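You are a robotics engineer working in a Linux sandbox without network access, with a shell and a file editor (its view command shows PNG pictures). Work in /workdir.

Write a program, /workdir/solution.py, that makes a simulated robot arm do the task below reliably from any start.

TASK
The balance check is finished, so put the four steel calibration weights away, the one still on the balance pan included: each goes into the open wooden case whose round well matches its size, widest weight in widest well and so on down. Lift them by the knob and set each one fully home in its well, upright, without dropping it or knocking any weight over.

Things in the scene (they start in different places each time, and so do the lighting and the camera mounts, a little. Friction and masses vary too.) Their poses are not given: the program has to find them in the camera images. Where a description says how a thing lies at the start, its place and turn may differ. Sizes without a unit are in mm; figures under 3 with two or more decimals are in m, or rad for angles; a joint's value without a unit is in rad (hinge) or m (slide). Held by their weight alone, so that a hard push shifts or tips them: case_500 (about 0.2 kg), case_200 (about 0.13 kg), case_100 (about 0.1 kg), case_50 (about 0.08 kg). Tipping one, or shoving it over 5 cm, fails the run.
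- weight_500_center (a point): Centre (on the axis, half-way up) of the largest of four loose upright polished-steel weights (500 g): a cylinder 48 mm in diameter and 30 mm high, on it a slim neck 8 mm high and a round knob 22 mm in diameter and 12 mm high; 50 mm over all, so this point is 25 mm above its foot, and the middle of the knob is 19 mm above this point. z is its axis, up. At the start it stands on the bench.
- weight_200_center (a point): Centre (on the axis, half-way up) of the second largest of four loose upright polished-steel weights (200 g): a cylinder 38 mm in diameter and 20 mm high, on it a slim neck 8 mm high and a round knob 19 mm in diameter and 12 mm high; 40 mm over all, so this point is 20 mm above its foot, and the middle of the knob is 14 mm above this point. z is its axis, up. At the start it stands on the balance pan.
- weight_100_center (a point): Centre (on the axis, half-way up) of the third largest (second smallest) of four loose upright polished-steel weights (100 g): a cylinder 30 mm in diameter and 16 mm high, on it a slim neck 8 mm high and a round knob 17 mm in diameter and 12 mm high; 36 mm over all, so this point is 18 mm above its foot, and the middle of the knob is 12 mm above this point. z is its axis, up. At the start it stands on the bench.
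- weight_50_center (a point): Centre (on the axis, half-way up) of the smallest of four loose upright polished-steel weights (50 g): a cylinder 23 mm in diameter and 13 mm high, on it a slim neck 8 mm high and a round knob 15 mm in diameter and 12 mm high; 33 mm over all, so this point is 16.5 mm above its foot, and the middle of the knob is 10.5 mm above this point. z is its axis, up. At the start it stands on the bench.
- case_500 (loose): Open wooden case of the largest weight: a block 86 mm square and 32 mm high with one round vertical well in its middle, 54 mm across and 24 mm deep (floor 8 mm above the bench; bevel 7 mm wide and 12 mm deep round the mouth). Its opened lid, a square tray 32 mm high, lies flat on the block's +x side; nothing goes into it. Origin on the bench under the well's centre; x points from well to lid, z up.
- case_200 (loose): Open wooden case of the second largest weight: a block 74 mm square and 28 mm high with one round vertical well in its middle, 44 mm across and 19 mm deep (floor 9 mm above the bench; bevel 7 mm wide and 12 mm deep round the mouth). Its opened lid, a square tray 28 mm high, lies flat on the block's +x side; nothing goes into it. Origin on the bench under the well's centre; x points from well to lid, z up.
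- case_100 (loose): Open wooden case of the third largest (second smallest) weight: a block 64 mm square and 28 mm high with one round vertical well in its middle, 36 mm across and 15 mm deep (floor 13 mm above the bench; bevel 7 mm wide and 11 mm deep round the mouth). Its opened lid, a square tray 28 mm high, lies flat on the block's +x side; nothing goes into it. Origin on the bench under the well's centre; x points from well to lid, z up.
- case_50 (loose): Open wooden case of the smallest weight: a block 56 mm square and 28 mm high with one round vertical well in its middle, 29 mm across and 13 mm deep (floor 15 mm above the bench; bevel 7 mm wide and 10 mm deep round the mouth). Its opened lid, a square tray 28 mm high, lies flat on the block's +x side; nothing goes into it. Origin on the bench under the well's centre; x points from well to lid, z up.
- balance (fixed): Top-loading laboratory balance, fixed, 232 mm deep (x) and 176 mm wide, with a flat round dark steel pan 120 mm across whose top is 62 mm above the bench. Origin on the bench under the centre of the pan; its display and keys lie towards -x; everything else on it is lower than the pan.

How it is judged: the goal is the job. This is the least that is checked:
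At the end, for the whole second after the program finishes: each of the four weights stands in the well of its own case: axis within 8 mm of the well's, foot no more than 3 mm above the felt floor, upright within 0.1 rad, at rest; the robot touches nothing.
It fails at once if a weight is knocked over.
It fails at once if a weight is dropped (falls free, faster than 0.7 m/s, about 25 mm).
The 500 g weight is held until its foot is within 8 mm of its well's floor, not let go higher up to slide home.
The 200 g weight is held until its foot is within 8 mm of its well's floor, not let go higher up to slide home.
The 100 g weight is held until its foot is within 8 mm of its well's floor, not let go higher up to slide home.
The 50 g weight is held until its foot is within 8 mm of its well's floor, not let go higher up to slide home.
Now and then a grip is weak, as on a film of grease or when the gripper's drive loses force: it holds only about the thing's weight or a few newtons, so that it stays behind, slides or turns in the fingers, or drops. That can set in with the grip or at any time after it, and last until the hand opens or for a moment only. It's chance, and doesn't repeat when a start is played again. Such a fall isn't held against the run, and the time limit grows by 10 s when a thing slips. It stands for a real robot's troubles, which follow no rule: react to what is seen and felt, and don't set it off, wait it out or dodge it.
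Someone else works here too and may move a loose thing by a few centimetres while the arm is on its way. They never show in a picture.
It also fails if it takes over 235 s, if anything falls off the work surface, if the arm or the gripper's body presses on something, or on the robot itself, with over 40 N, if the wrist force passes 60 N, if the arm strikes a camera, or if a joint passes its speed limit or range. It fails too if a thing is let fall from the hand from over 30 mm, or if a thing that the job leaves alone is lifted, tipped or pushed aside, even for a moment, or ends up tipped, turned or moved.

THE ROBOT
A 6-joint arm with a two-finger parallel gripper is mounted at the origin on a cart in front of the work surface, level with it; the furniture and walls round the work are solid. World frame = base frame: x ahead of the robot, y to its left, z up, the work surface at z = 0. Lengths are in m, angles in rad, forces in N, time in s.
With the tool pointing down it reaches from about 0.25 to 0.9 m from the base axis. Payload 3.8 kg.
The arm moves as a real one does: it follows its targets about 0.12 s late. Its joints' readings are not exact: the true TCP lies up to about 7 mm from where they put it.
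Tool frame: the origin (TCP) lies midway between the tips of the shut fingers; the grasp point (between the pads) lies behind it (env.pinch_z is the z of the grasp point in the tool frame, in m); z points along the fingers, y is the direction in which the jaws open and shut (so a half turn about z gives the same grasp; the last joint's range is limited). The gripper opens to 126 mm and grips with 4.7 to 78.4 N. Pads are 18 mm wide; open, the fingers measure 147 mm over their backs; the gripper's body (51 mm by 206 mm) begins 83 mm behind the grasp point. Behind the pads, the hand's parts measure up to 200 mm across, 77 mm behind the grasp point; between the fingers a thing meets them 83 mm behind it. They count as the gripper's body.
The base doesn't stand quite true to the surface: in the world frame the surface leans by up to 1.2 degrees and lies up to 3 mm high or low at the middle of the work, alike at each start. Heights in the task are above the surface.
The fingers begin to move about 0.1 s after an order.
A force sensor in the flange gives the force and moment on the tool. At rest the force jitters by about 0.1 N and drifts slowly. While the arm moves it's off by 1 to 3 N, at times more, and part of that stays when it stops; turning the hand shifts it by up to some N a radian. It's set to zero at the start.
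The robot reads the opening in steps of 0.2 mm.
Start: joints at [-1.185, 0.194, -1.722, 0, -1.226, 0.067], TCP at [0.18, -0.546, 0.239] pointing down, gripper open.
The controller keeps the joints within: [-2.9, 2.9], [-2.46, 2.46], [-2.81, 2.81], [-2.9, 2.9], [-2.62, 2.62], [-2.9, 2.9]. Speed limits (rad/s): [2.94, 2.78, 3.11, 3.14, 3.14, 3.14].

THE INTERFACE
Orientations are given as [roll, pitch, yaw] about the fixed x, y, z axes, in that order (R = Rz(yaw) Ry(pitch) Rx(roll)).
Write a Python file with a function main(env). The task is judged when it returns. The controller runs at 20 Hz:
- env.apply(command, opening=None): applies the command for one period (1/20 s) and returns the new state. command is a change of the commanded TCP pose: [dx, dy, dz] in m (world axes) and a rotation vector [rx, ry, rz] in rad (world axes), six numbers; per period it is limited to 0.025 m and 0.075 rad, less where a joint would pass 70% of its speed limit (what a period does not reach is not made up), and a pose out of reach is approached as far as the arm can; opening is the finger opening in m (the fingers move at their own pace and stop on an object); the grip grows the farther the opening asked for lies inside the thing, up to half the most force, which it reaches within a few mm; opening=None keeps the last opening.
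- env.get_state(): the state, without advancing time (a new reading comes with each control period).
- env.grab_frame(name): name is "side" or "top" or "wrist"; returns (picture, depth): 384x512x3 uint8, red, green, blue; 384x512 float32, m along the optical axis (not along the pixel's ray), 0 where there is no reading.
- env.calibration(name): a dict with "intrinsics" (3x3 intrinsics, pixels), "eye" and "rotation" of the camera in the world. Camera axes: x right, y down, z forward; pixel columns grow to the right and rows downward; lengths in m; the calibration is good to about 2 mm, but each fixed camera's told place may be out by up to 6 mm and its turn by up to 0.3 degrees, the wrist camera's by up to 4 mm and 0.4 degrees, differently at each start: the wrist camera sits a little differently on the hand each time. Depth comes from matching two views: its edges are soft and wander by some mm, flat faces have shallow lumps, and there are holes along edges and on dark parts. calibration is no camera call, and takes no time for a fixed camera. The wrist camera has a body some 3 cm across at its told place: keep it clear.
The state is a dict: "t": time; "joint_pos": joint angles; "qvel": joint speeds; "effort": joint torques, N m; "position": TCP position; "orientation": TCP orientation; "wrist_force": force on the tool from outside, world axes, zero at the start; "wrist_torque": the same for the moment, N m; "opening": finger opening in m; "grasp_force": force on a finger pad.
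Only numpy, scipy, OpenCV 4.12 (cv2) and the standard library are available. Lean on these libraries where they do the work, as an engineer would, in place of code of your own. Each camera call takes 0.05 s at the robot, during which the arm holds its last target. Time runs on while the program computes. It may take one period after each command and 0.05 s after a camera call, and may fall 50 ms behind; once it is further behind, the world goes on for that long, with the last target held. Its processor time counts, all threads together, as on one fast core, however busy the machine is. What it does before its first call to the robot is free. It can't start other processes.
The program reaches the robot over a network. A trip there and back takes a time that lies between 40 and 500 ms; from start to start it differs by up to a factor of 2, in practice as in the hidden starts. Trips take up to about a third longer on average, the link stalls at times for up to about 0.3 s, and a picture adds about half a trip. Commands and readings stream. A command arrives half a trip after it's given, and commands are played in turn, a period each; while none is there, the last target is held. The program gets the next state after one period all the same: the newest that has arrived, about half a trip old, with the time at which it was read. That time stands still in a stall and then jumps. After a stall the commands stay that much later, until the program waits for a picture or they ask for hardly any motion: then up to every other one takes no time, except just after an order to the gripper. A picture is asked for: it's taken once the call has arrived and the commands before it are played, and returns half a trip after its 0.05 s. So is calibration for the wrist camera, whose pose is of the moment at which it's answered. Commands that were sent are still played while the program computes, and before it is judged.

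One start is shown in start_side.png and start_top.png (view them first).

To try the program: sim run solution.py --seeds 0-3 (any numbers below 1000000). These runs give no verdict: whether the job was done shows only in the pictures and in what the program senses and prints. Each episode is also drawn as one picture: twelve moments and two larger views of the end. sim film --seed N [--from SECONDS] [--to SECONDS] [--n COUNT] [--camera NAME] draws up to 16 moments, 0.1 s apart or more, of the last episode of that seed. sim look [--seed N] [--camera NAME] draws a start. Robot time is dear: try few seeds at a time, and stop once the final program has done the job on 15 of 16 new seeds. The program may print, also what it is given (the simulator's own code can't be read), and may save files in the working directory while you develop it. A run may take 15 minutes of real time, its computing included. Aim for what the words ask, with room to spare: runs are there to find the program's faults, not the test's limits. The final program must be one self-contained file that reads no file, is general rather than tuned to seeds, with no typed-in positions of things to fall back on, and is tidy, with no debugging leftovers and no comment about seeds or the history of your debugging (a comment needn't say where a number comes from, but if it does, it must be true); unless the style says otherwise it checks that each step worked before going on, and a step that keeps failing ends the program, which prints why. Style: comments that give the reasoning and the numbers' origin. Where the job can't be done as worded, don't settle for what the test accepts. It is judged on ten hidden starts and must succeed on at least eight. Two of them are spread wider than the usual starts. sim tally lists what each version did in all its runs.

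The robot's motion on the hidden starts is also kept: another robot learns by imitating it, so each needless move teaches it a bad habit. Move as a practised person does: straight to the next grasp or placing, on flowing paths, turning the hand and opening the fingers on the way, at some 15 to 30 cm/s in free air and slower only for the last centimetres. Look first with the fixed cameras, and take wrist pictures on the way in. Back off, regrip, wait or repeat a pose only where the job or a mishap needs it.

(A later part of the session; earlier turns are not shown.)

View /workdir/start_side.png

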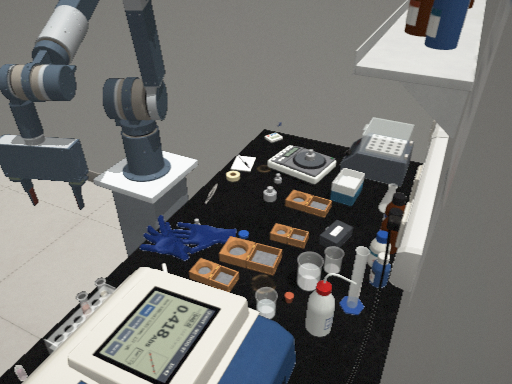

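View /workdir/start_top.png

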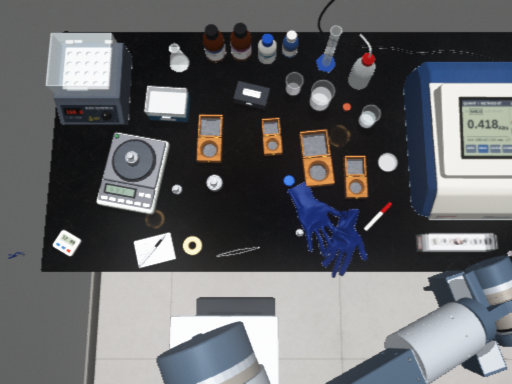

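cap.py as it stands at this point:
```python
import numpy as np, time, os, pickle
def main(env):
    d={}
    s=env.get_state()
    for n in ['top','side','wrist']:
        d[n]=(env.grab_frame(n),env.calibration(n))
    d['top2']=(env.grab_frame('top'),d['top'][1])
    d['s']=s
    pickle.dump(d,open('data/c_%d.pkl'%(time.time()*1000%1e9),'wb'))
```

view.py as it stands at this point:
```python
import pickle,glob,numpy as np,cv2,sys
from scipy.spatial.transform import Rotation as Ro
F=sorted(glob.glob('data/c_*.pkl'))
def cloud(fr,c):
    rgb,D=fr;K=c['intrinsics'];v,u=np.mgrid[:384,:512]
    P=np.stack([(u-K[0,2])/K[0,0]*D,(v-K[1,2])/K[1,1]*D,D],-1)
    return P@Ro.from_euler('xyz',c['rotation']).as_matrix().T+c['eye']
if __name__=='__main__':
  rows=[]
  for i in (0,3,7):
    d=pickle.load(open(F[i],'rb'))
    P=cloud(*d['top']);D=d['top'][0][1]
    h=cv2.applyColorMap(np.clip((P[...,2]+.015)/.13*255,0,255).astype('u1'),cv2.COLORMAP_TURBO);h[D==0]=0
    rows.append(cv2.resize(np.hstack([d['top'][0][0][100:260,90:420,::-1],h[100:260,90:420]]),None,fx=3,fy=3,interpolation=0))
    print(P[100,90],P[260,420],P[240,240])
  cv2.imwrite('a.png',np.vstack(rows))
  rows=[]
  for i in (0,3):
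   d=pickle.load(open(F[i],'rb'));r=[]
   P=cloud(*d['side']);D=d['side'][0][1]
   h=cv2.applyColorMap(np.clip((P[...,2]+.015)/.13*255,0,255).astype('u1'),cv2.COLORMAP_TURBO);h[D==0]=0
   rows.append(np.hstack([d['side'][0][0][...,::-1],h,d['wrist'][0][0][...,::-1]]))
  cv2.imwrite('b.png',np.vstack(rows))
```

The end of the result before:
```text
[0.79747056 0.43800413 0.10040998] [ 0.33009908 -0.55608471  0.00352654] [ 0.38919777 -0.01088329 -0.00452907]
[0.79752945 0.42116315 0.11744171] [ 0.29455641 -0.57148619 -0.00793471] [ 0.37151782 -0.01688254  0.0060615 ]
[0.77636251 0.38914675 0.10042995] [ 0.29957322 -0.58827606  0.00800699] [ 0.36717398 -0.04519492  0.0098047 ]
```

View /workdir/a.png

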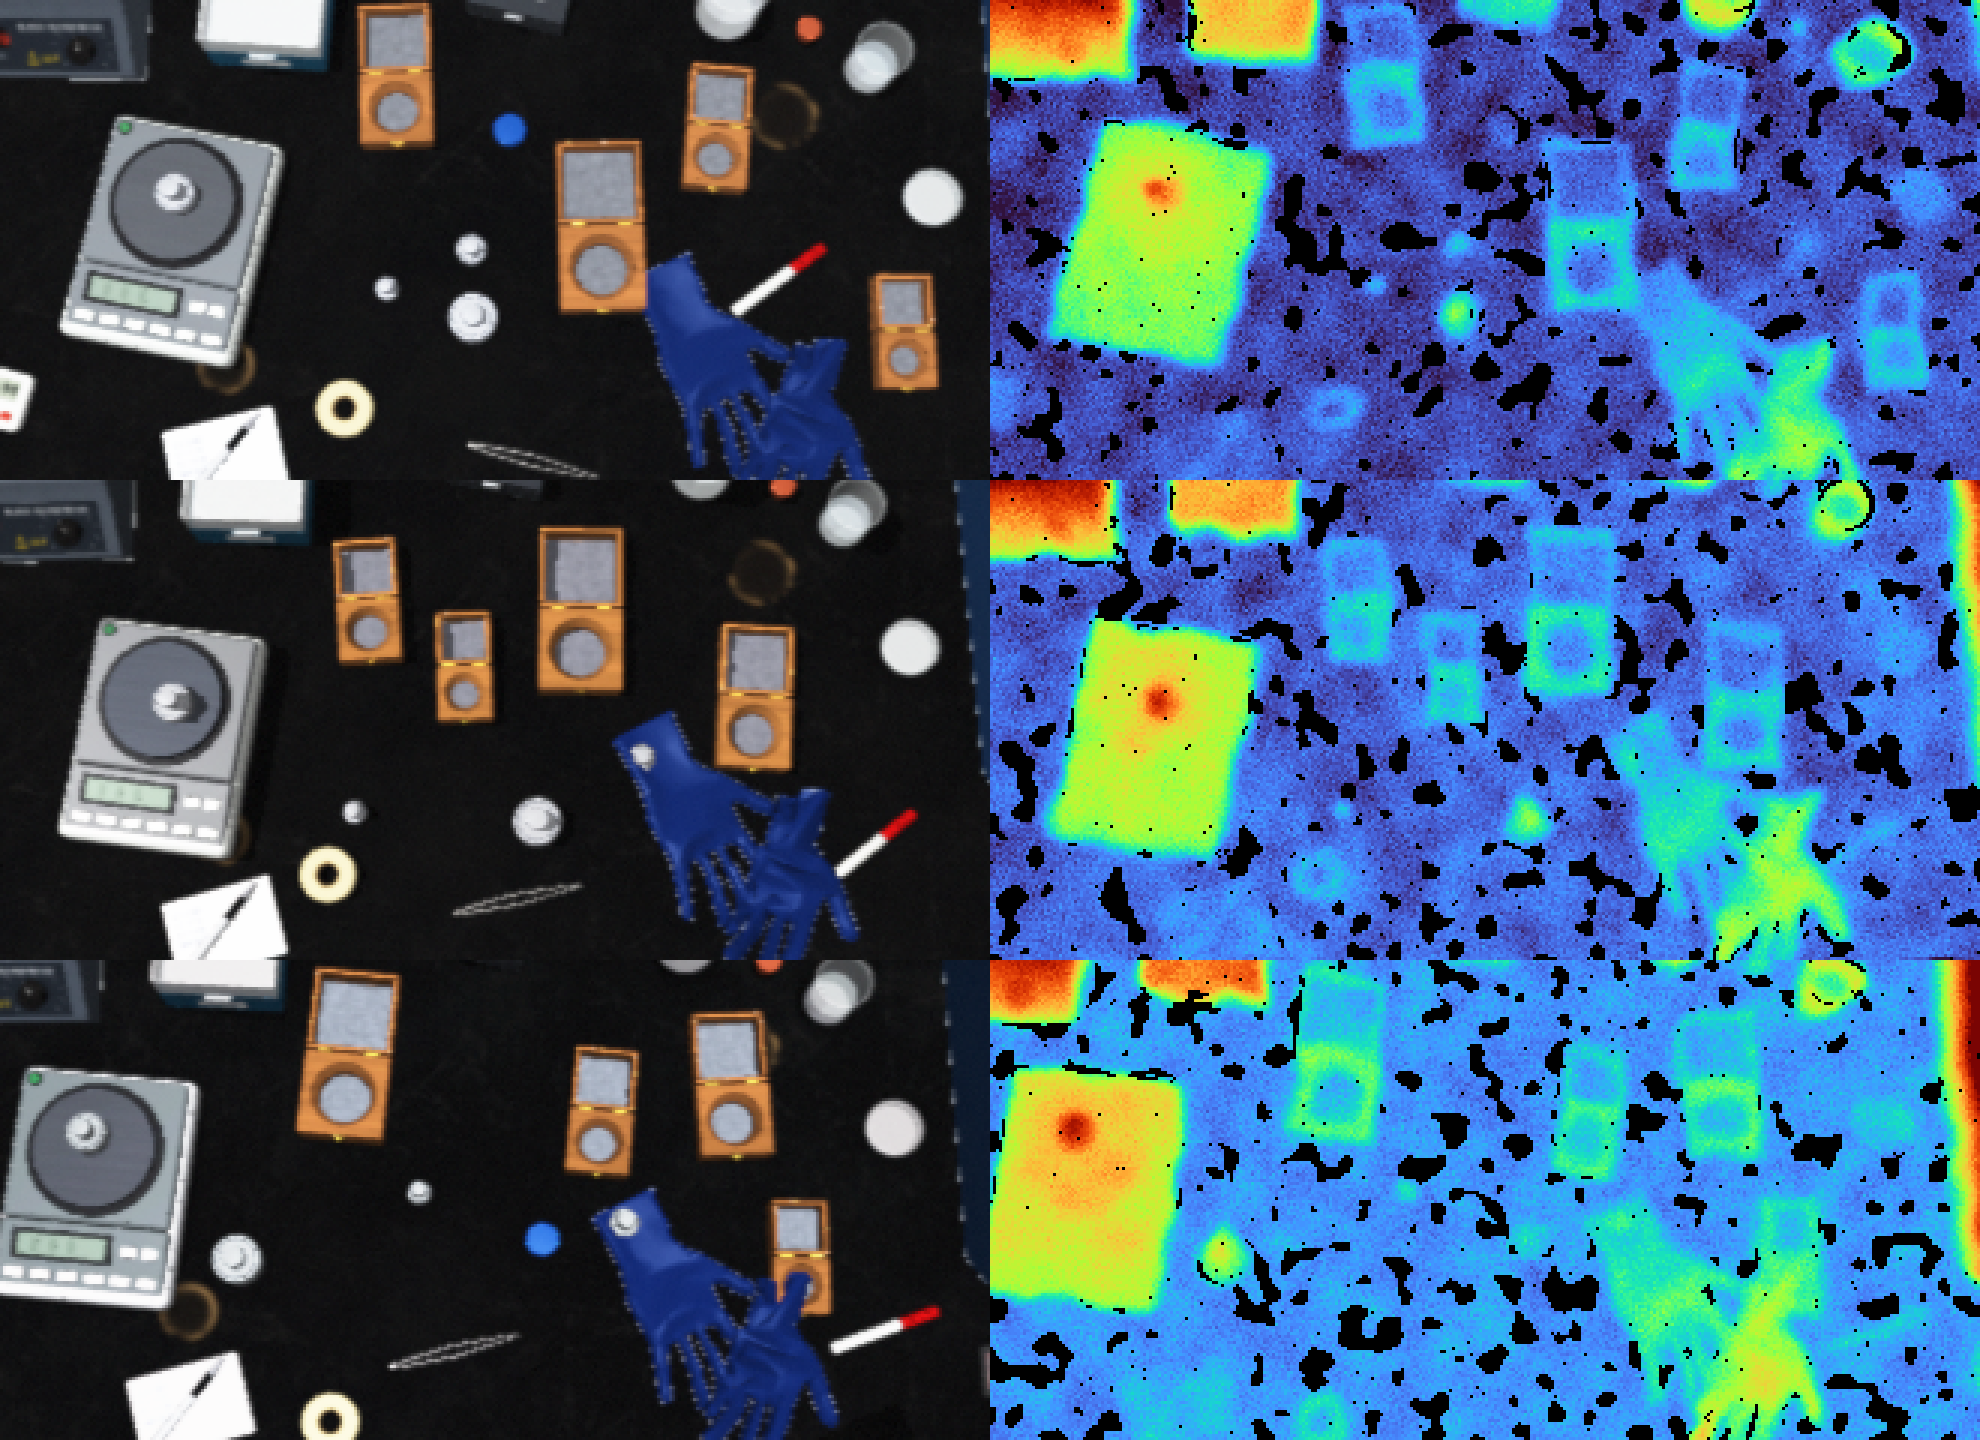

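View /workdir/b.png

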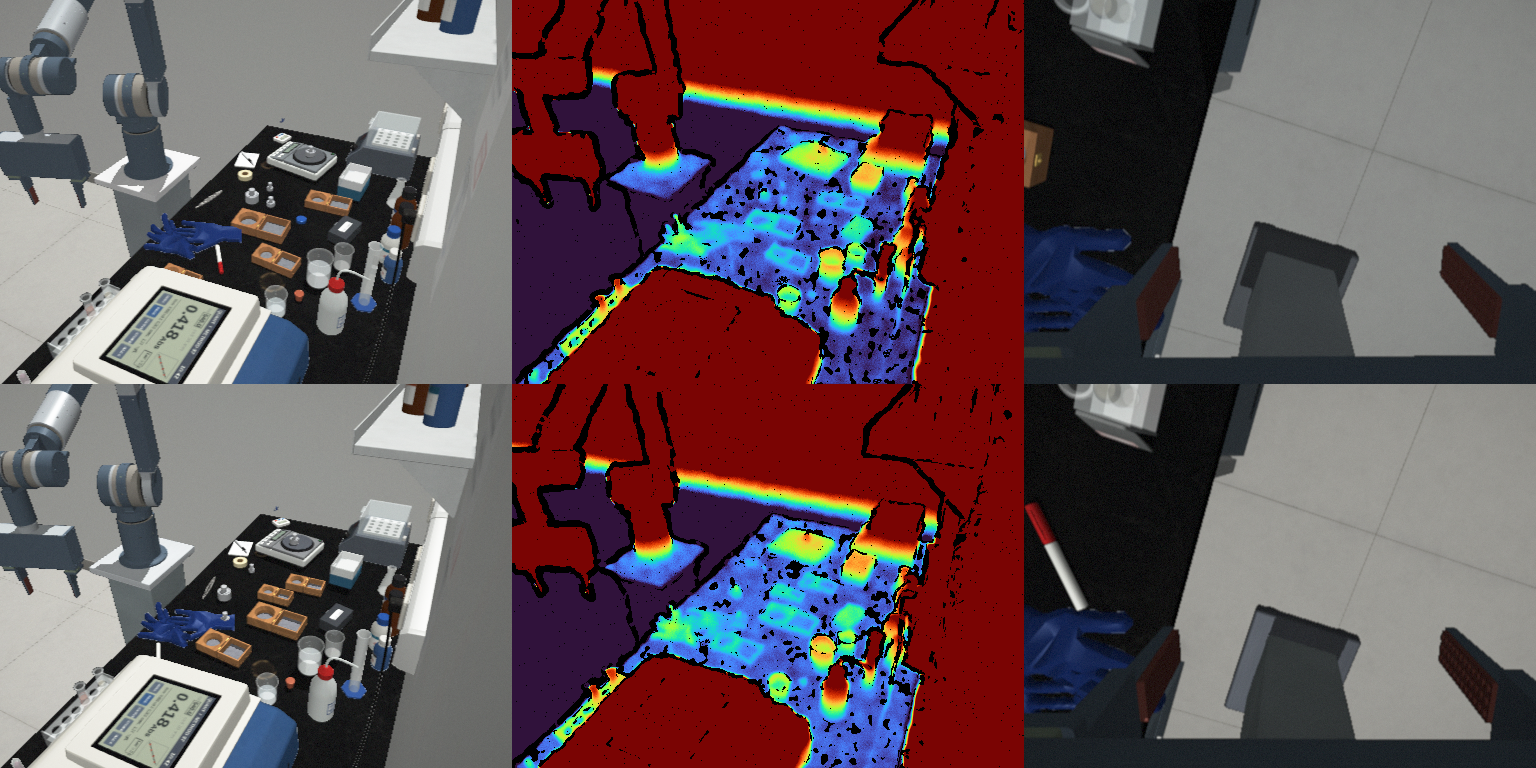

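```bash
cd /workdir; mkdir -p looks; time (for s in $(seq 100 147); do sim look --seed $s --camera top >/dev/null; cp pics/look_$s.png looks/; done); python3 -c "
import cv2,numpy as np
I=[cv2.imread('looks/look_%d.png'%s) for s in range(100,148)];print(I[0].shape)
I=[i[70:280,100:440] for i in I]
cv2.imwrite('a.png',np.vstack([np.hstack(I[i:i+6]) for i in range(0,48,6)]))"
```

View /workdir/a.png

```text
cp: cannot stat 'pics/look_100.png': No such file or directory
cp: cannot stat 'pics/look_101.png': No such file or directory
cp: cannot stat 'pics/look_102.png': No such file or directory
cp: cannot stat 'pics/look_103.png': No such file or directory
cp: cannot stat 'pics/look_104.png': No such file or directory
cp: cannot stat 'pics/look_105.png': No such file or directory
cp: cannot stat 'pics/look_106.png': No such file or directory
cp: cannot stat 'pics/look_107.png': No such file or directory
cp: cannot stat 'pics/look_108.png': No such file or directory
cp: cannot stat 'pics/look_109.png': No such file or directory
cp: cannot stat 'pics/look_110.png': No such file or directory
cp: cannot stat 'pics/look_111.png': No such file or directory
cp: cannot stat 'pics/look_112.png': No such file or directory
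cp: cannot stat 'pics/look_113.png': No such file or directory
cp: cannot stat 'pics/look_114.png': No such file or directory
cp: cannot stat 'pics/look_115.png': No such file or directory
cp: cannot stat 'pics/look_116.png': No such file or directory
cp: cannot stat 'pics/look_117.png': No such file or directory
cp: cannot stat 'pics/look_118.png': No such file or directory
cp: cannot stat 'pics/look_119.png': No such file or directory
cp: cannot stat 'pics/look_120.png': No such file or directory
cp: cannot stat 'pics/look_121.png': No such file or directory
cp: cannot stat 'pics/look_122.png': No such file or directory
cp: cannot stat 'pics/look_123.png': No such file or directory
cp: cannot stat 'pics/look_124.png': No such file or directory
cp: cannot stat 'pics/look_125.png': No such file or directory
cp: cannot stat 'pics/look_126.png': No such file or directory
cp: cannot stat 'pics/look_127.png': No such file or directory
cp: cannot stat 'pics/look_128.png': No such file or directory
cp: cannot stat 'pics/look_129.png': No such file or directory
cp: cannot stat 'pics/look_130.png': No such file or directory
cp: cannot stat 'pics/look_131.png': No such file or directory
cp: cannot stat 'pics/look_132.png': No such file or directory
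cp: cannot stat 'pics/look_133.png': No such file or directory
cp: cannot stat 'pics/look_134.png': No such file or directory
cp: cannot stat 'pics/look_135.png': No such file or directory
cp: cannot stat 'pics/look_136.png': No such file or directory
cp: cannot stat 'pics/look_137.png': No such file or directory
cp: cannot stat 'pics/look_138.png': No such file or directory
cp: cannot stat 'pics/look_139.png': No such file or directory
cp: cannot stat 'pics/look_140.png': No such file or directory
cp: cannot stat 'pics/look_141.png': No such file or directory
cp: cannot stat 'pics/look_142.png': No such file or directory
cp: cannot stat 'pics/look_143.png': No such file or directory
cp: cannot stat 'pics/look_144.png': No such file or directory
cp: cannot stat 'pics/look_145.png': No such file or directory
cp: cannot stat 'pics/look_146.png': No such file or directory
cp: cannot stat 'pics/look_147.png': No such file or directory

real	1m43.201s
user	0m1.344s
sys	0m0.406s
[ WARN:0@0.010] global loadsave.cpp:275 findDecoder imread_('looks/look_100.png'): can't open/read file: check file path/integrity
[ WARN:0@0.010] global loadsave.cpp:275 findDecoder imread_('looks/look_101.png'): can't open/read file: check file path/integrity
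[ WARN:0@0.010] global loadsave.cpp:275 findDecoder imread_('looks/look_102.png'): can't open/read file: check file path/integrity
[ WARN:0@0.010] global loadsave.cpp:275 findDecoder imread_('looks/look_103.png'): can't open/read file: check file path/integrity
[ WARN:0@0.010] global loadsave.cpp:275 findDecoder imread_('looks/look_104.png'): can't open/read file: check file path/integrity
[ WARN:0@0.010] global loadsave.cpp:275 findDecoder imread_('looks/look_105.png'): can't open/read file: check file path/integrity
[ WARN:0@0.010] global loadsave.cpp:275 findDecoder imread_('looks/look_106.png'): can't open/read file: check file path/integrity
[ WARN:0@0.010] global loadsave.cpp:275 findDecoder imread_('looks/look_107.png'): can't open/read file: check file path/integrity
[ WARN:0@0.010] global loadsave.cpp:275 findDecoder imread_('looks/look_108.png'): can't open/read file: check file path/integrity
[ WARN:0@0.010] global loadsave.cpp:275 findDecoder imread_('looks/look_109.png'): can't open/read file: check file path/integrity
[ WARN:0@0.010] global loadsave.cpp:275 findDecoder imread_('looks/look_110.png'): can't open/read file: check file path/integrity
[ WARN:0@0.010] global loadsave.cpp:275 findDecoder imread_('looks/look_111.png'): can't open/read file: check file path/integrity
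[ WARN:0@0.010] global loadsave.cpp:275 findDecoder imread_('looks/look_112.png'): can't open/read file: check file path/integrity
[ WARN:0@0.010] global loadsave.cpp:275 findDecoder imread_('looks/look_113.png'): can't open/read file: check file path/integrity
[ WARN:0@0.010] global loadsave.cpp:275 findDecoder imread_('looks/look_114.png'): can't open/read file: check file path/integrity
[ WARN:0@0.010] global loadsave.cpp:275 findDecoder imread_('looks/look_115.png'): can't open/read file: check file path/integrity
[ WARN:0@0.010] global loadsave.cpp:275 findDecoder imread_('looks/look_116.png'): can't open/read file: check file path/integrity
[ WARN:0@0.010] global loadsave.cpp:275 findDecoder imread_('looks/look_117.png'): can't open/read file: check file path/integrity
[ WARN:0@0.010] global loadsave.cpp:275 findDecoder imread_('looks/look_118.png'): can't open/read file: check file path/integrity
[ WARN:0@0.010] global loadsave.cpp:275 findDecoder imread_('looks/look_119.png'): can't open/read file: check file path/integrity
[ WARN:0@0.010] global loadsave.cpp:275 findDecoder imread_('looks/look_120.png'): can't open/read file: check file path/integrity
[ WARN:0@0.010] global loadsave.cpp:275 findDecoder imread_('looks/look_121.png'): can't open/read file: check file path/integrity
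[ WARN:0@0.010] global loadsave.cpp:275 findDecoder imread_('looks/look_122.png'): can't open/read file: check file path/integrity
[ WARN:0@0.010] global loadsave.cpp:275 findDecoder imread_('looks/look_123.png'): can't open/read file: check file path/integrity
[ WARN:0@0.010] global loadsave.cpp:275 findDecoder imread_('looks/look_124.png'): can't open/read file: check file path/integrity
[ WARN:0@0.010] global loadsave.cpp:275 findDecoder imread_('looks/look_125.png'): can't open/read file: check file path/integrity
[ WARN:0@0.010] global loadsave.cpp:275 findDecoder imread_('looks/look_126.png'): can't open/read file: check file path/integrity
[ WARN:0@0.010] global loadsave.cpp:275 findDecoder imread_('looks/look_127.png'): can't open/read file: check file path/integrity
[ WARN:0@0.010] global loadsave.cpp:275 findDecoder imread_('looks/look_128.png'): can't open/read file: check file path/integrity
[ WARN:0@0.010] global loadsave.cpp:275 findDecoder imread_('looks/look_129.png'): can't open/read file: check file path/integrity
[ WARN:0@0.010] global loadsave.cpp:275 findDecoder imread_('looks/look_130.png'): can't open/read file: check file path/integrity
[ WARN:0@0.010] global loadsave.cpp:275 findDecoder imread_('looks/look_131.png'): can't open/read file: check file path/integrity
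[ WARN:0@0.010] global loadsave.cpp:275 findDecoder imread_('looks/look_132.png'): can't open/read file: check file path/integrity
[ WARN:0@0.010] global loadsave.cpp:275 findDecoder imread_('looks/look_133.png'): can't open/read file: check file path/integrity
[ WARN:0@0.010] global loadsave.cpp:275 findDecoder imread_('looks/look_134.png'): can't open/read file: check file path/integrity
[ WARN:0@0.010] global loadsave.cpp:275 findDecoder imread_('looks/look_135.png'): can't open/read file: check file path/integrity
[ WARN:0@0.010] global loadsave.cpp:275 findDecoder imread_('looks/look_136.png'): can't open/read file: check file path/integrity
[ WARN:0@0.010] global loadsave.cpp:275 findDecoder imread_('looks/look_137.png'): can't open/read file: check file path/integrity
[ WARN:0@0.010] global loadsave.cpp:275 findDecoder imread_('looks/look_138.png'): can't open/read file: check file path/integrity
[ WARN:0@0.010] global loadsave.cpp:275 findDecoder imread_('looks/look_139.png'): can't open/read file: check file path/integrity
[ WARN:0@0.010] global loadsave.cpp:275 findDecoder imread_('looks/look_140.png'): can't open/read file: check file path/integrity
[ WARN:0@0.010] global loadsave.cpp:275 findDecoder imread_('looks/look_141.png'): can't open/read file: check file path/integrity
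[ WARN:0@0.010] global loadsave.cpp:275 findDecoder imread_('looks/look_142.png'): can't open/read file: check file path/integrity
[ WARN:0@0.010] global loadsave.cpp:275 findDecoder imread_('looks/look_143.png'): can't open/read file: check file path/integrity
[ WARN:0@0.010] global loadsave.cpp:275 findDecoder imread_('looks/look_144.png'): can't open/read file: check file path/integrity
[ WARN:0@0.010] global loadsave.cpp:275 findDecoder imread_('looks/look_145.png'): can't open/read file: check file path/integrity
[ WARN:0@0.010] global loadsave.cpp:275 findDecoder imread_('looks/look_146.png'): can't open/read file: check file path/integrity
[ WARN:0@0.010] global loadsave.cpp:275 findDecoder imread_('looks/look_147.png'): can't open/read file: check file path/integrity
Traceback (most recent call last):
  File "<string>", line 3, in <module>
    I=[cv2.imread('looks/look_%d.png'%s) for s in range(100,148)];print(I[0].shape)
                                                                        ^^^^^^^^^^
AttributeError: 'NoneType' object has no attribute 'shape'
```

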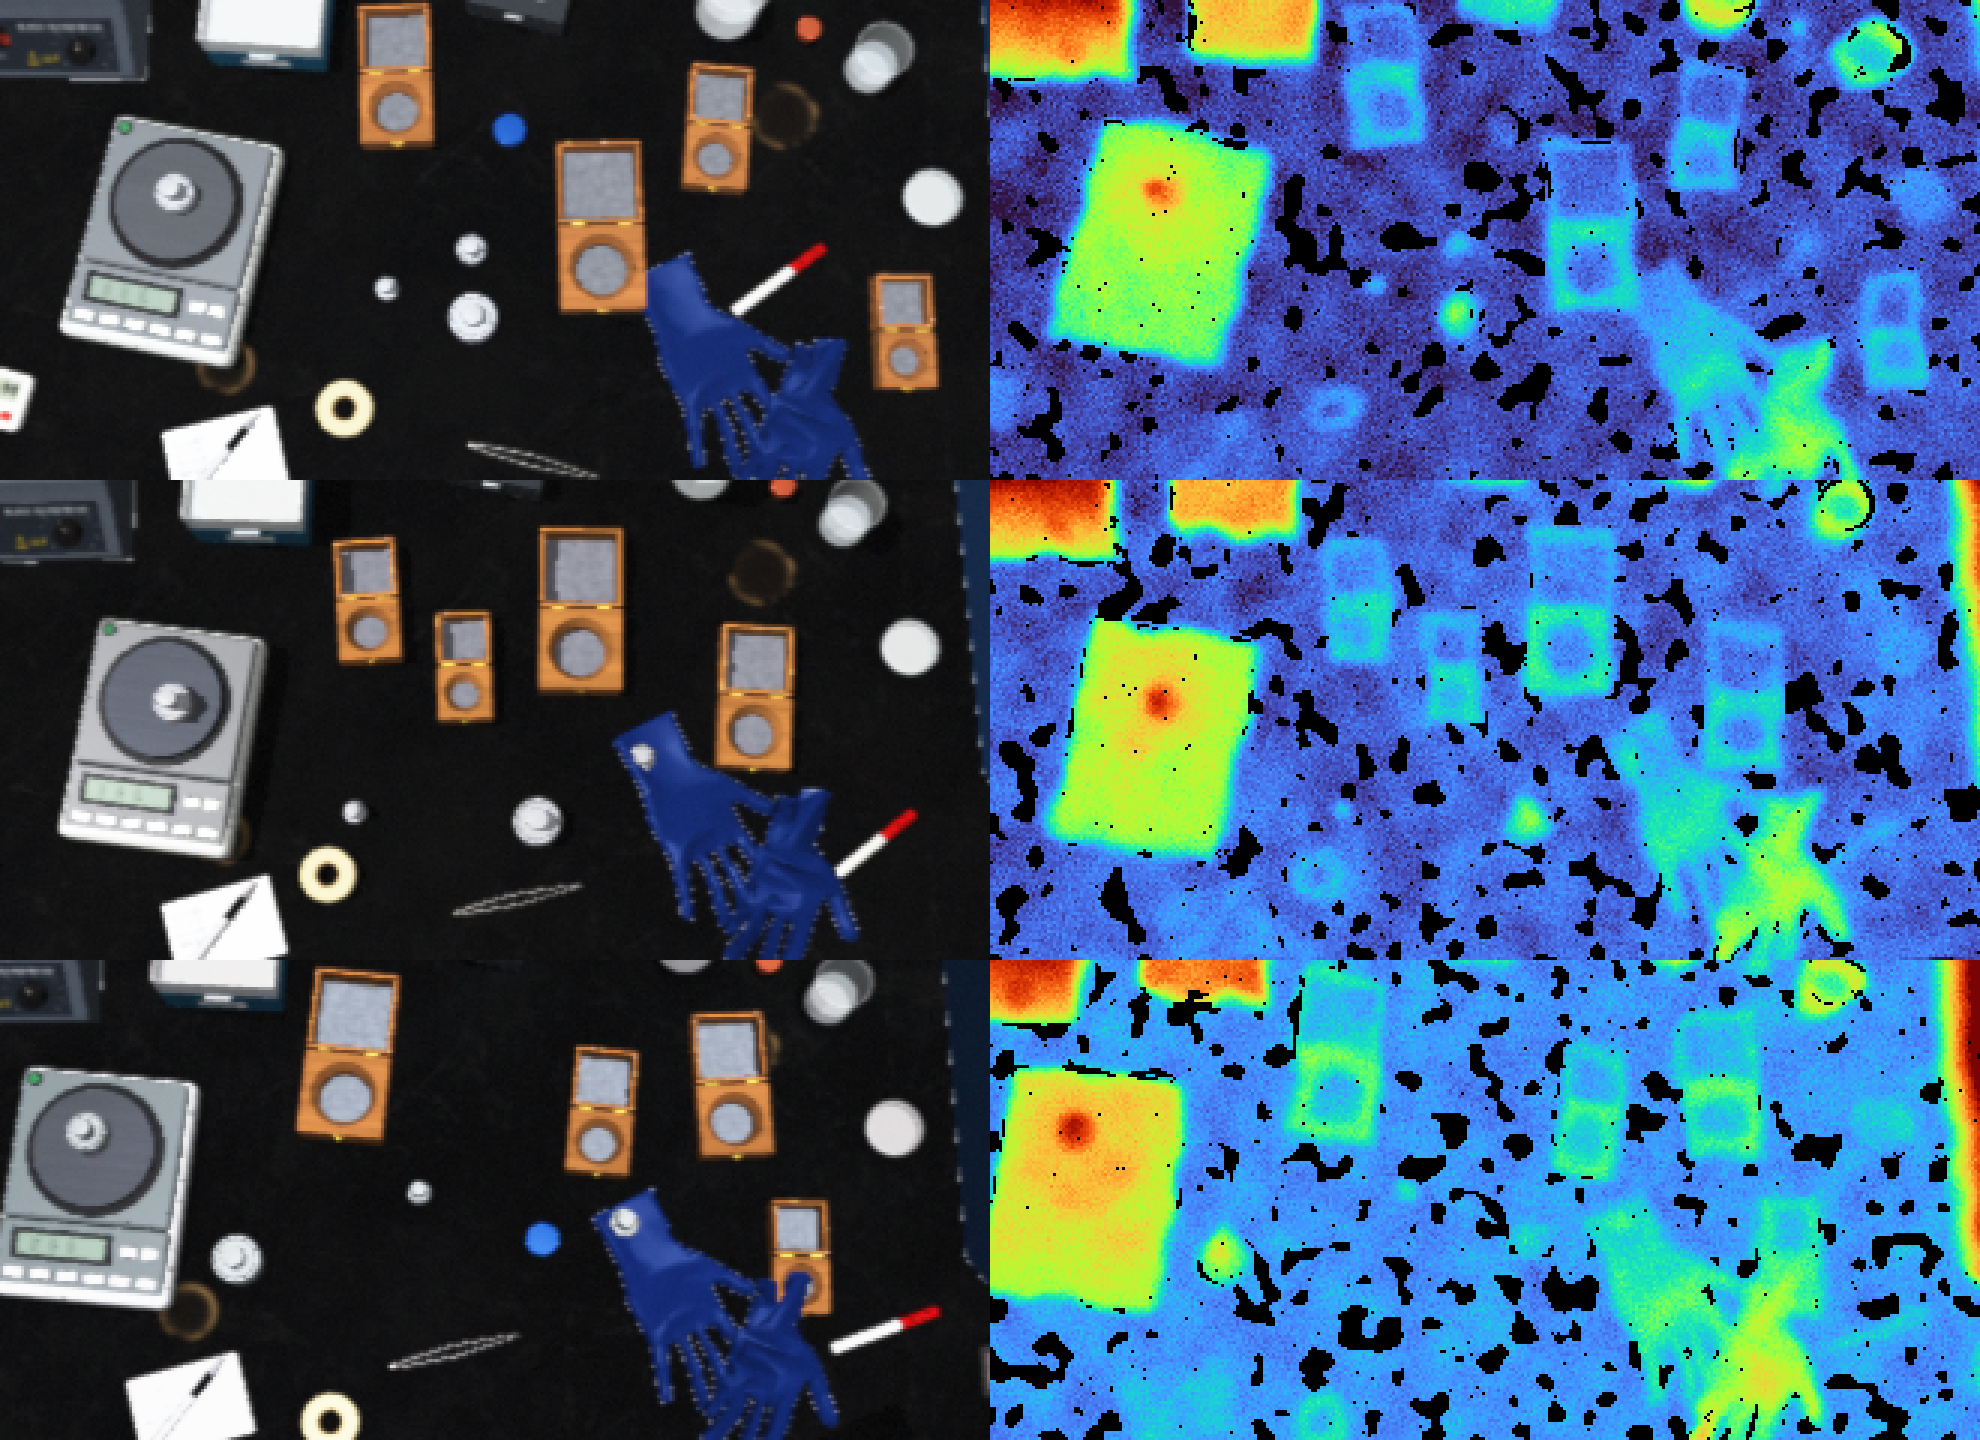

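```bash
cd /workdir; ls pics | head -60 | xargs; python3 -c "
import cv2,numpy as np
I=[cv2.imread('pics/look_%d.png'%s) for s in range(2,50)];print(I[0].shape)
I=[cv2.resize(i,(512,384))[70:280,100:440] for i in I]
cv2.imwrite('a.png',np.vstack([np.hstack(I[i:i+6]) for i in range(0,48,6)]))"
```

View /workdir/a.png

```text
look_1.png look_10.png look_11.png look_12.png look_13.png look_14.png look_15.png look_16.png look_17.png look_18.png look_19.png look_2.png look_20.png look_21.png look_22.png look_23.png look_24.png look_25.png look_26.png look_27.png look_28.png look_29.png look_3.png look_30.png look_31.png look_32.png look_33.png look_34.png look_35.png look_36.png look_37.png look_38.png look_39.png look_4.png look_40.png look_41.png look_42.png look_43.png look_44.png look_45.png look_46.png look_47.png look_48.png look_49.png look_5.png look_6.png look_7.png look_8.png look_9.png
(384, 512, 3)
```

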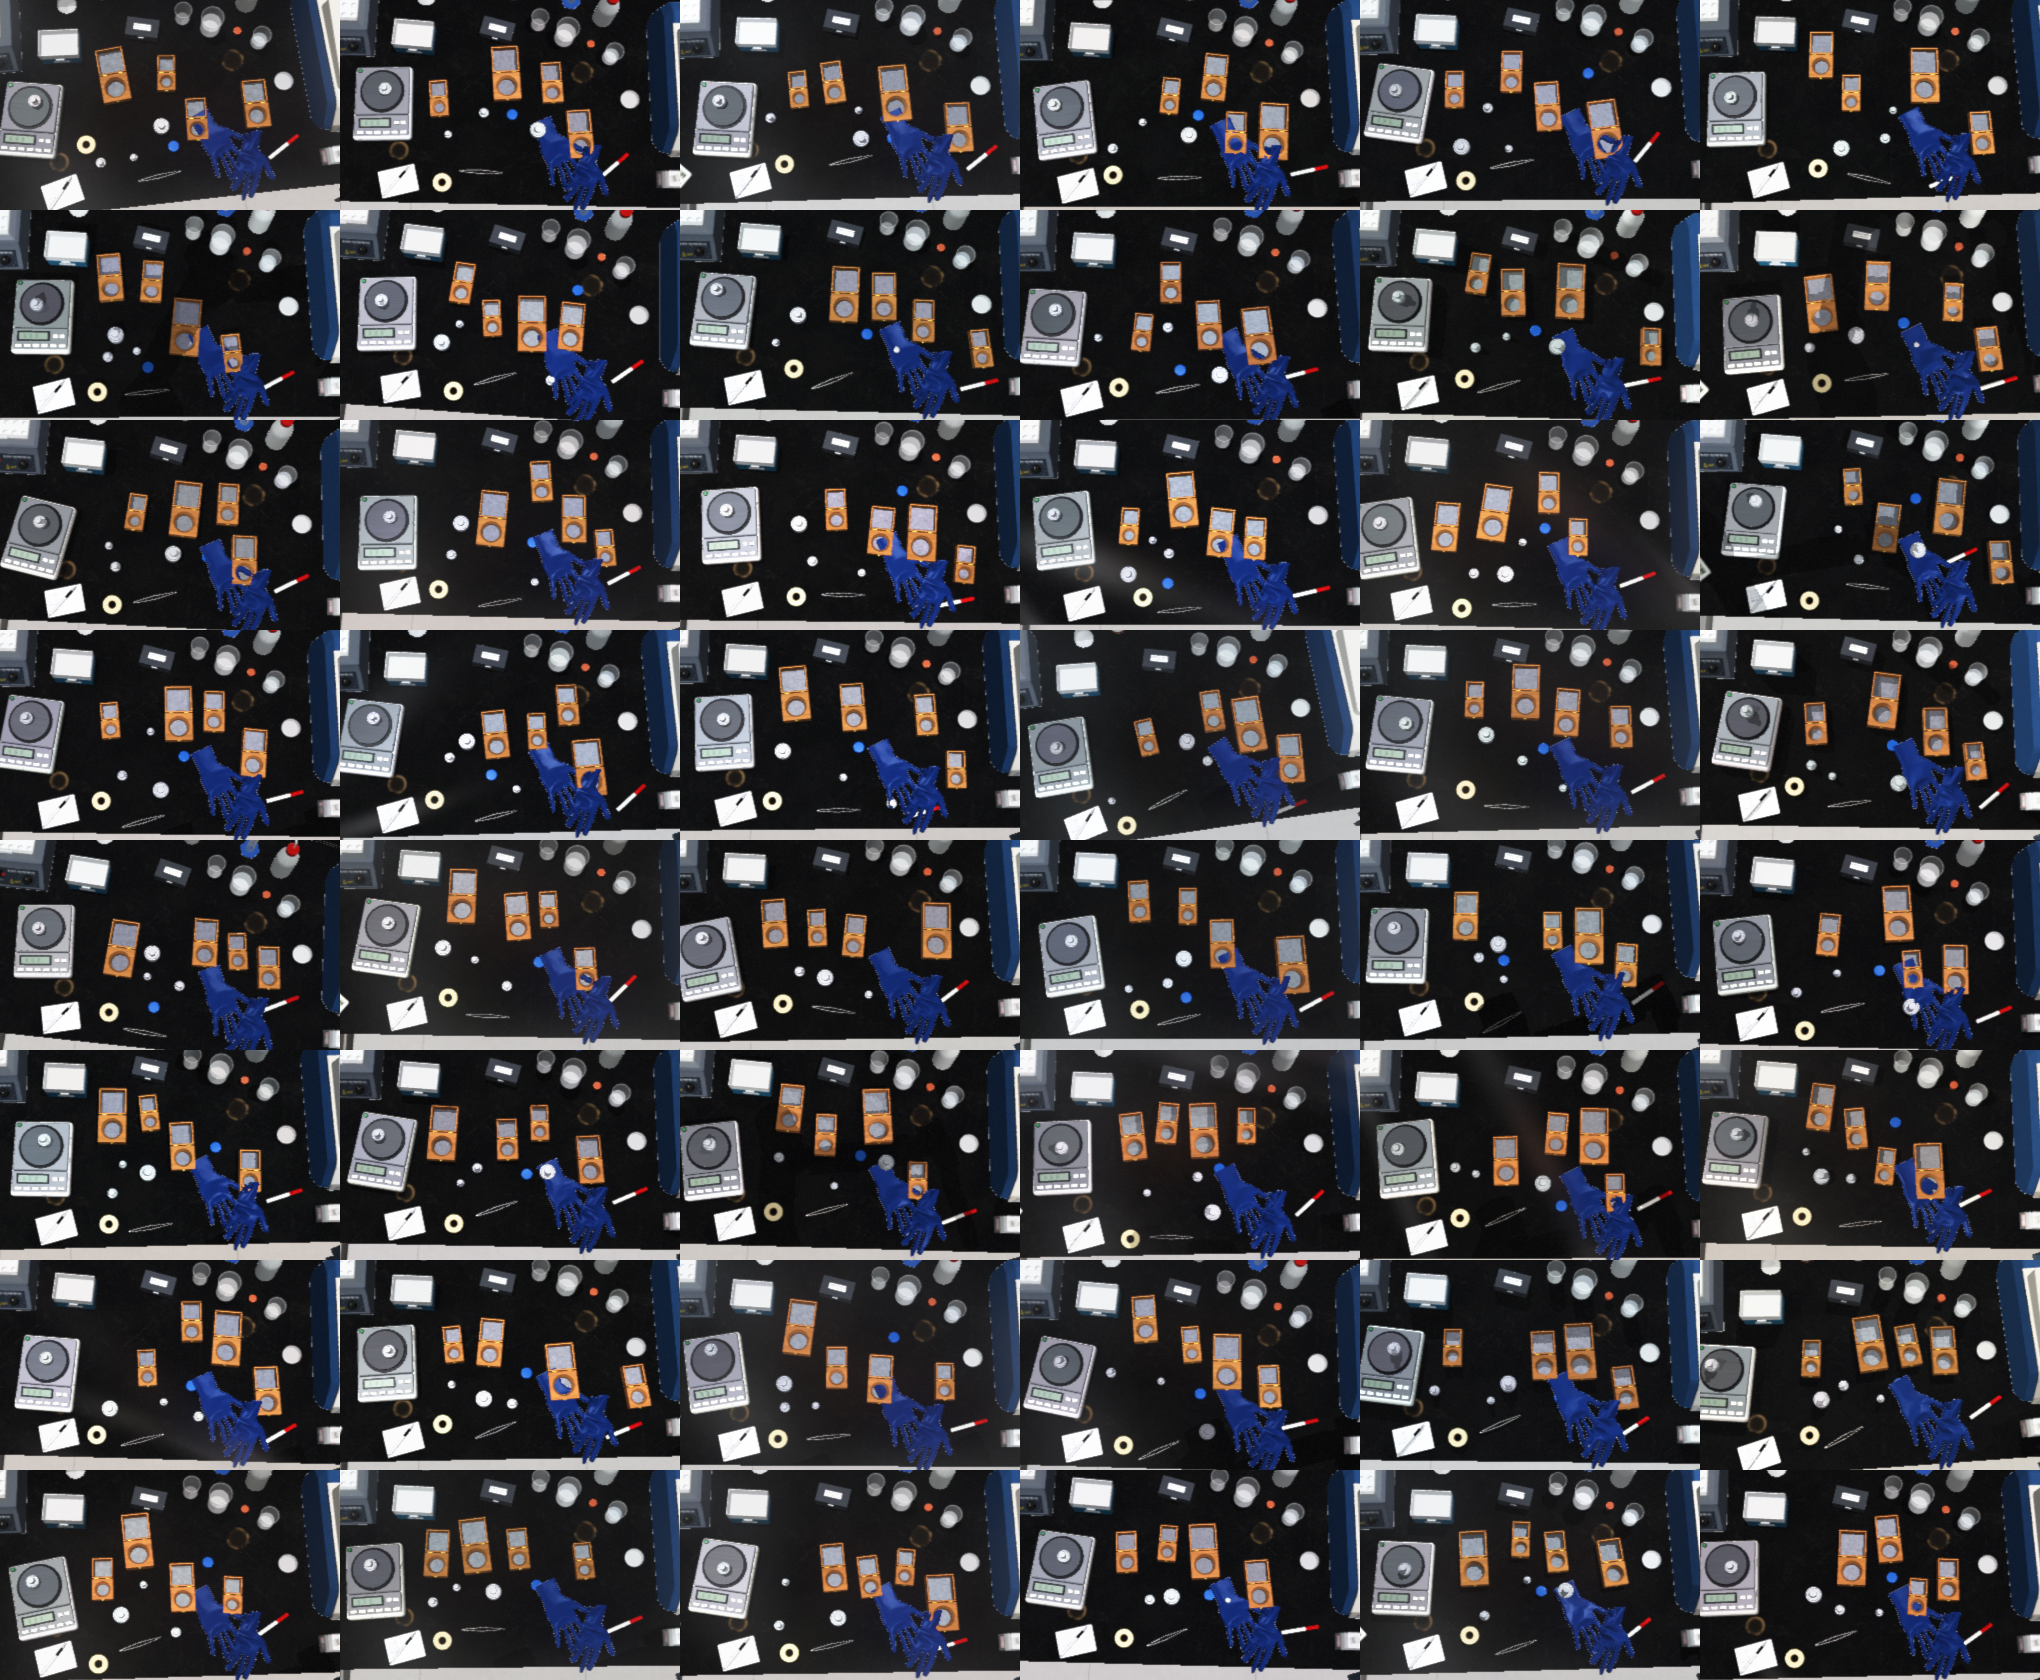

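```bash
cd /workdir; rm -r looks; cat > cap.py <<'E'
import numpy as np, time, pickle
def main(env):
    d={n:(env.grab_frame(n),env.calibration(n)) for n in ['top','side']}
    pickle.dump(d,open('data/c_%d.pkl'%(time.time()*1000%1e9),'wb'))
E
for s in 100 103 105 106 107 110 111 117 120 121 129 132 139 146; do sim run cap.py --seeds $s | grep seed; done
cat > v2.py <<'E'
from view import *
for f in F:
    d=pickle.load(open(f,'rb'));P=cloud(*d['top']);rgb,D=d['top'][0]
    m=(D>0)&(abs(P[...,2])<.02)&(P[...,0]>.3)&(P[...,0]<.8)&(abs(P[...,1])<.5)&(rgb.max(-1)<60)
    A=np.c_[np.ones(m.sum()),P[m][:,0]-.5,P[m][:,1]];c=np.linalg.lstsq(A,P[m][:,2])[0]
    hsv=cv2.cvtColor(rgb,cv2.COLOR_RGB2HSV);w=(hsv[...,0]>6)&(hsv[...,0]<22)&(hsv[...,1]>110)&(hsv[...,2]>60)&(abs(P[...,2]-.025)<.02)
    print(f,(c*1000).round(1),(np.std(A@c-P[m][:,2])*1000).round(1),np.percentile(hsv[w],[5,50,95],axis=0).T.tolist(),np.percentile(rgb[m].max(-1),[50,99]))
E
python3 v2.py
python3 -c "
from view import *
r=[]
for i in (14,15,16,18,19,20,21,22,23,24,25,13):
    d=pickle.load(open(F[i],'rb'));r.append(cv2.resize(d['top'][0][0][115:255,105:405,::-1],None,fx=2.2,fy=2.2,interpolation=2))
cv2.imwrite('a.png',np.vstack([np.hstack(r[i:i+3]) for i in range(0,12,3)]))"
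```

View /workdir/a.png

```text
seed 100: ran (2.61 s)
seed 103: ran (2.75 s)
seed 105: ran (2.59 s)
seed 106: ran (2.69 s)
seed 107: ran (2.73 s)
seed 110: ran (2.29 s)
seed 111: ran (2.62 s)
seed 117: ran (2.92 s)
seed 120: ran (2.39 s)
seed 121: ran (2.34 s)
seed 129: ran (2.65 s)
seed 132: ran (2.53 s)
seed 139: ran (2.25 s)
seed 146: ran (2.9 s)
data/c_225325414.pkl [-4.4 -3.6 -3.7] 4.7 [[11.0, 13.0, 15.0], [133.0, 163.0, 167.0], [100.0, 188.0, 219.0]] [20. 53.]
data/c_225325875.pkl [-2.1 -6.7 -0.5] 4.7 [[11.0, 12.0, 14.0], [134.9, 173.0, 178.0], [80.0, 179.0, 217.0]] [17. 51.]
data/c_225328310.pkl [ 1.7 -6.  -8.3] 4.6 [[12.0, 13.0, 15.0], [134.7, 161.0, 166.0], [78.0, 171.0, 215.0]] [19. 51.]
data/c_225329377.pkl [ 1.7 -5.3 -2.7] 4.8 [[12.0, 14.0, 15.799999999999727], [139.0, 169.0, 175.0], [75.0, 182.0, 221.0]] [18. 51.]
data/c_225332662.pkl [-6.2 -9.4 -2.3] 4.9 [[12.0, 14.0, 18.0], [135.0, 158.0, 169.0], [94.0, 220.0, 247.0]] [19. 52.]
data/c_225333498.pkl [-6.2 -4.2 -4.1] 5.0 [[12.0, 14.0, 16.0], [139.0, 170.0, 177.0], [83.0, 206.0, 237.0]] [19. 52.]
data/c_225335895.pkl [ 3.  -1.3 -5.4] 4.4 [[11.0, 14.0, 17.0], [121.0, 148.0, 156.0], [85.0, 205.0, 243.0]] [31. 53.]
data/c_225336903.pkl [10.4 -1.4 -2. ] 3.8 [[11.0, 13.0, 16.0], [124.0, 167.0, 173.0], [71.0, 168.0, 223.0]] [17. 47.]
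data/c_225340191.pkl [ 2.6 -4.6 -3.3] 4.4 [[11.0, 13.0, 16.0], [133.0, 169.0, 177.0], [74.6, 198.0, 239.0]] [18. 51.]
data/c_225340830.pkl [ 1.6 -8.1 -5. ] 4.7 [[12.0, 14.0, 16.0], [136.0, 170.0, 176.0], [74.0, 184.0, 233.0]] [17.   51.45]
data/c_225341597.pkl [-2.2 -4.7  0.3] 4.8 [[10.0, 12.0, 14.0], [136.0, 163.0, 168.0], [86.0, 184.0, 226.0]] [26. 53.]
data/c_225343465.pkl [ 2.3 -8.8 -5.6] 4.6 [[12.0, 14.0, 15.0], [133.0, 167.0, 171.3499999999999], [78.0, 172.0, 213.0]] [17.   51.02]
data/c_225560682.pkl [-8.7 -7.3 -6.3] 4.8 [[11.0, 13.0, 15.0], [131.25, 165.0, 169.0], [79.25, 180.0, 213.0]] [32. 56.]
data/c_225565036.pkl [-2.8 -3.7  0.8] 4.8 [[11.0, 14.0, 16.0], [129.0, 167.0, 173.3499999999999], [82.0, 189.0, 229.0]] [17. 52.]
data/c_225569438.pkl [-2.6 -5.5  0.3] 4.6 [[12.0, 14.0, 17.0], [142.0, 164.0, 172.0], [77.10000000000001, 202.0, 238.0]] [17. 51.]
data/c_225573364.pkl [ 2.9 -5.3 -3.4] 4.5 [[12.0, 14.0, 16.0], [131.0, 167.0, 172.0], [75.0, 152.0, 207.0]] [16. 49.]
data/c_225577701.pkl [-0.6 -3.6 -7.4] 4.6 [[11.0, 13.0, 15.0], [134.3, 168.0, 175.0], [82.0, 192.0, 231.0]] [18. 50.]
data/c_225581617.pkl [-4.4 -7.2 -6.8] 5.0 [[13.0, 14.0, 15.0], [134.0, 166.0, 169.0], [81.95, 174.0, 204.0]] [17.   52.67]
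data/c_225585798.pkl [-5.  -8.5 -6.4] 4.6 [[12.0, 14.0, 15.0], [143.0, 168.0, 172.0], [95.0, 193.0, 226.0]] [17. 52.]
data/c_225589276.pkl [-6.2 -9.7 -1.1] 5.1 [[13.0, 14.0, 15.0], [139.0, 164.0, 169.0], [77.0, 154.0, 209.0]] [17. 51.]
data/c_225592600.pkl [-3.7 -4.  -9.4] 4.9 [[12.0, 14.0, 16.0], [137.0, 163.0, 170.0], [75.0, 190.0, 231.0]] [18. 52.]
data/c_225595696.pkl [-2.1 -4.4 -7.8] 4.9 [[11.0, 13.0, 14.0], [124.0, 156.0, 161.0], [88.0, 162.0, 196.0]] [27. 53.]
data/c_225598812.pkl [ 5.7 -9.1 -6.2] 4.2 [[11.0, 13.0, 15.0], [129.0, 163.0, 170.0], [73.0, 183.0, 229.0]] [16. 50.]
data/c_225602533.pkl [-2.5 -4.2 -4.2] 4.7 [[11.0, 12.0, 14.0], [132.3, 168.0, 173.0], [83.30000000000001, 170.0, 228.0]] [15. 51.]
data/c_225605462.pkl [-5.2 -5.9 -6.8] 4.5 [[12.0, 14.0, 16.0], [132.0, 163.0, 169.0], [96.0, 195.0, 230.0]] [23. 52.]
data/c_225609078.pkl [-0.9 -4.2 -6.7] 4.8 [[12.0, 14.0, 15.0], [128.0, 162.0, 167.0], [75.7, 176.0, 224.0]] [27. 53.]
```

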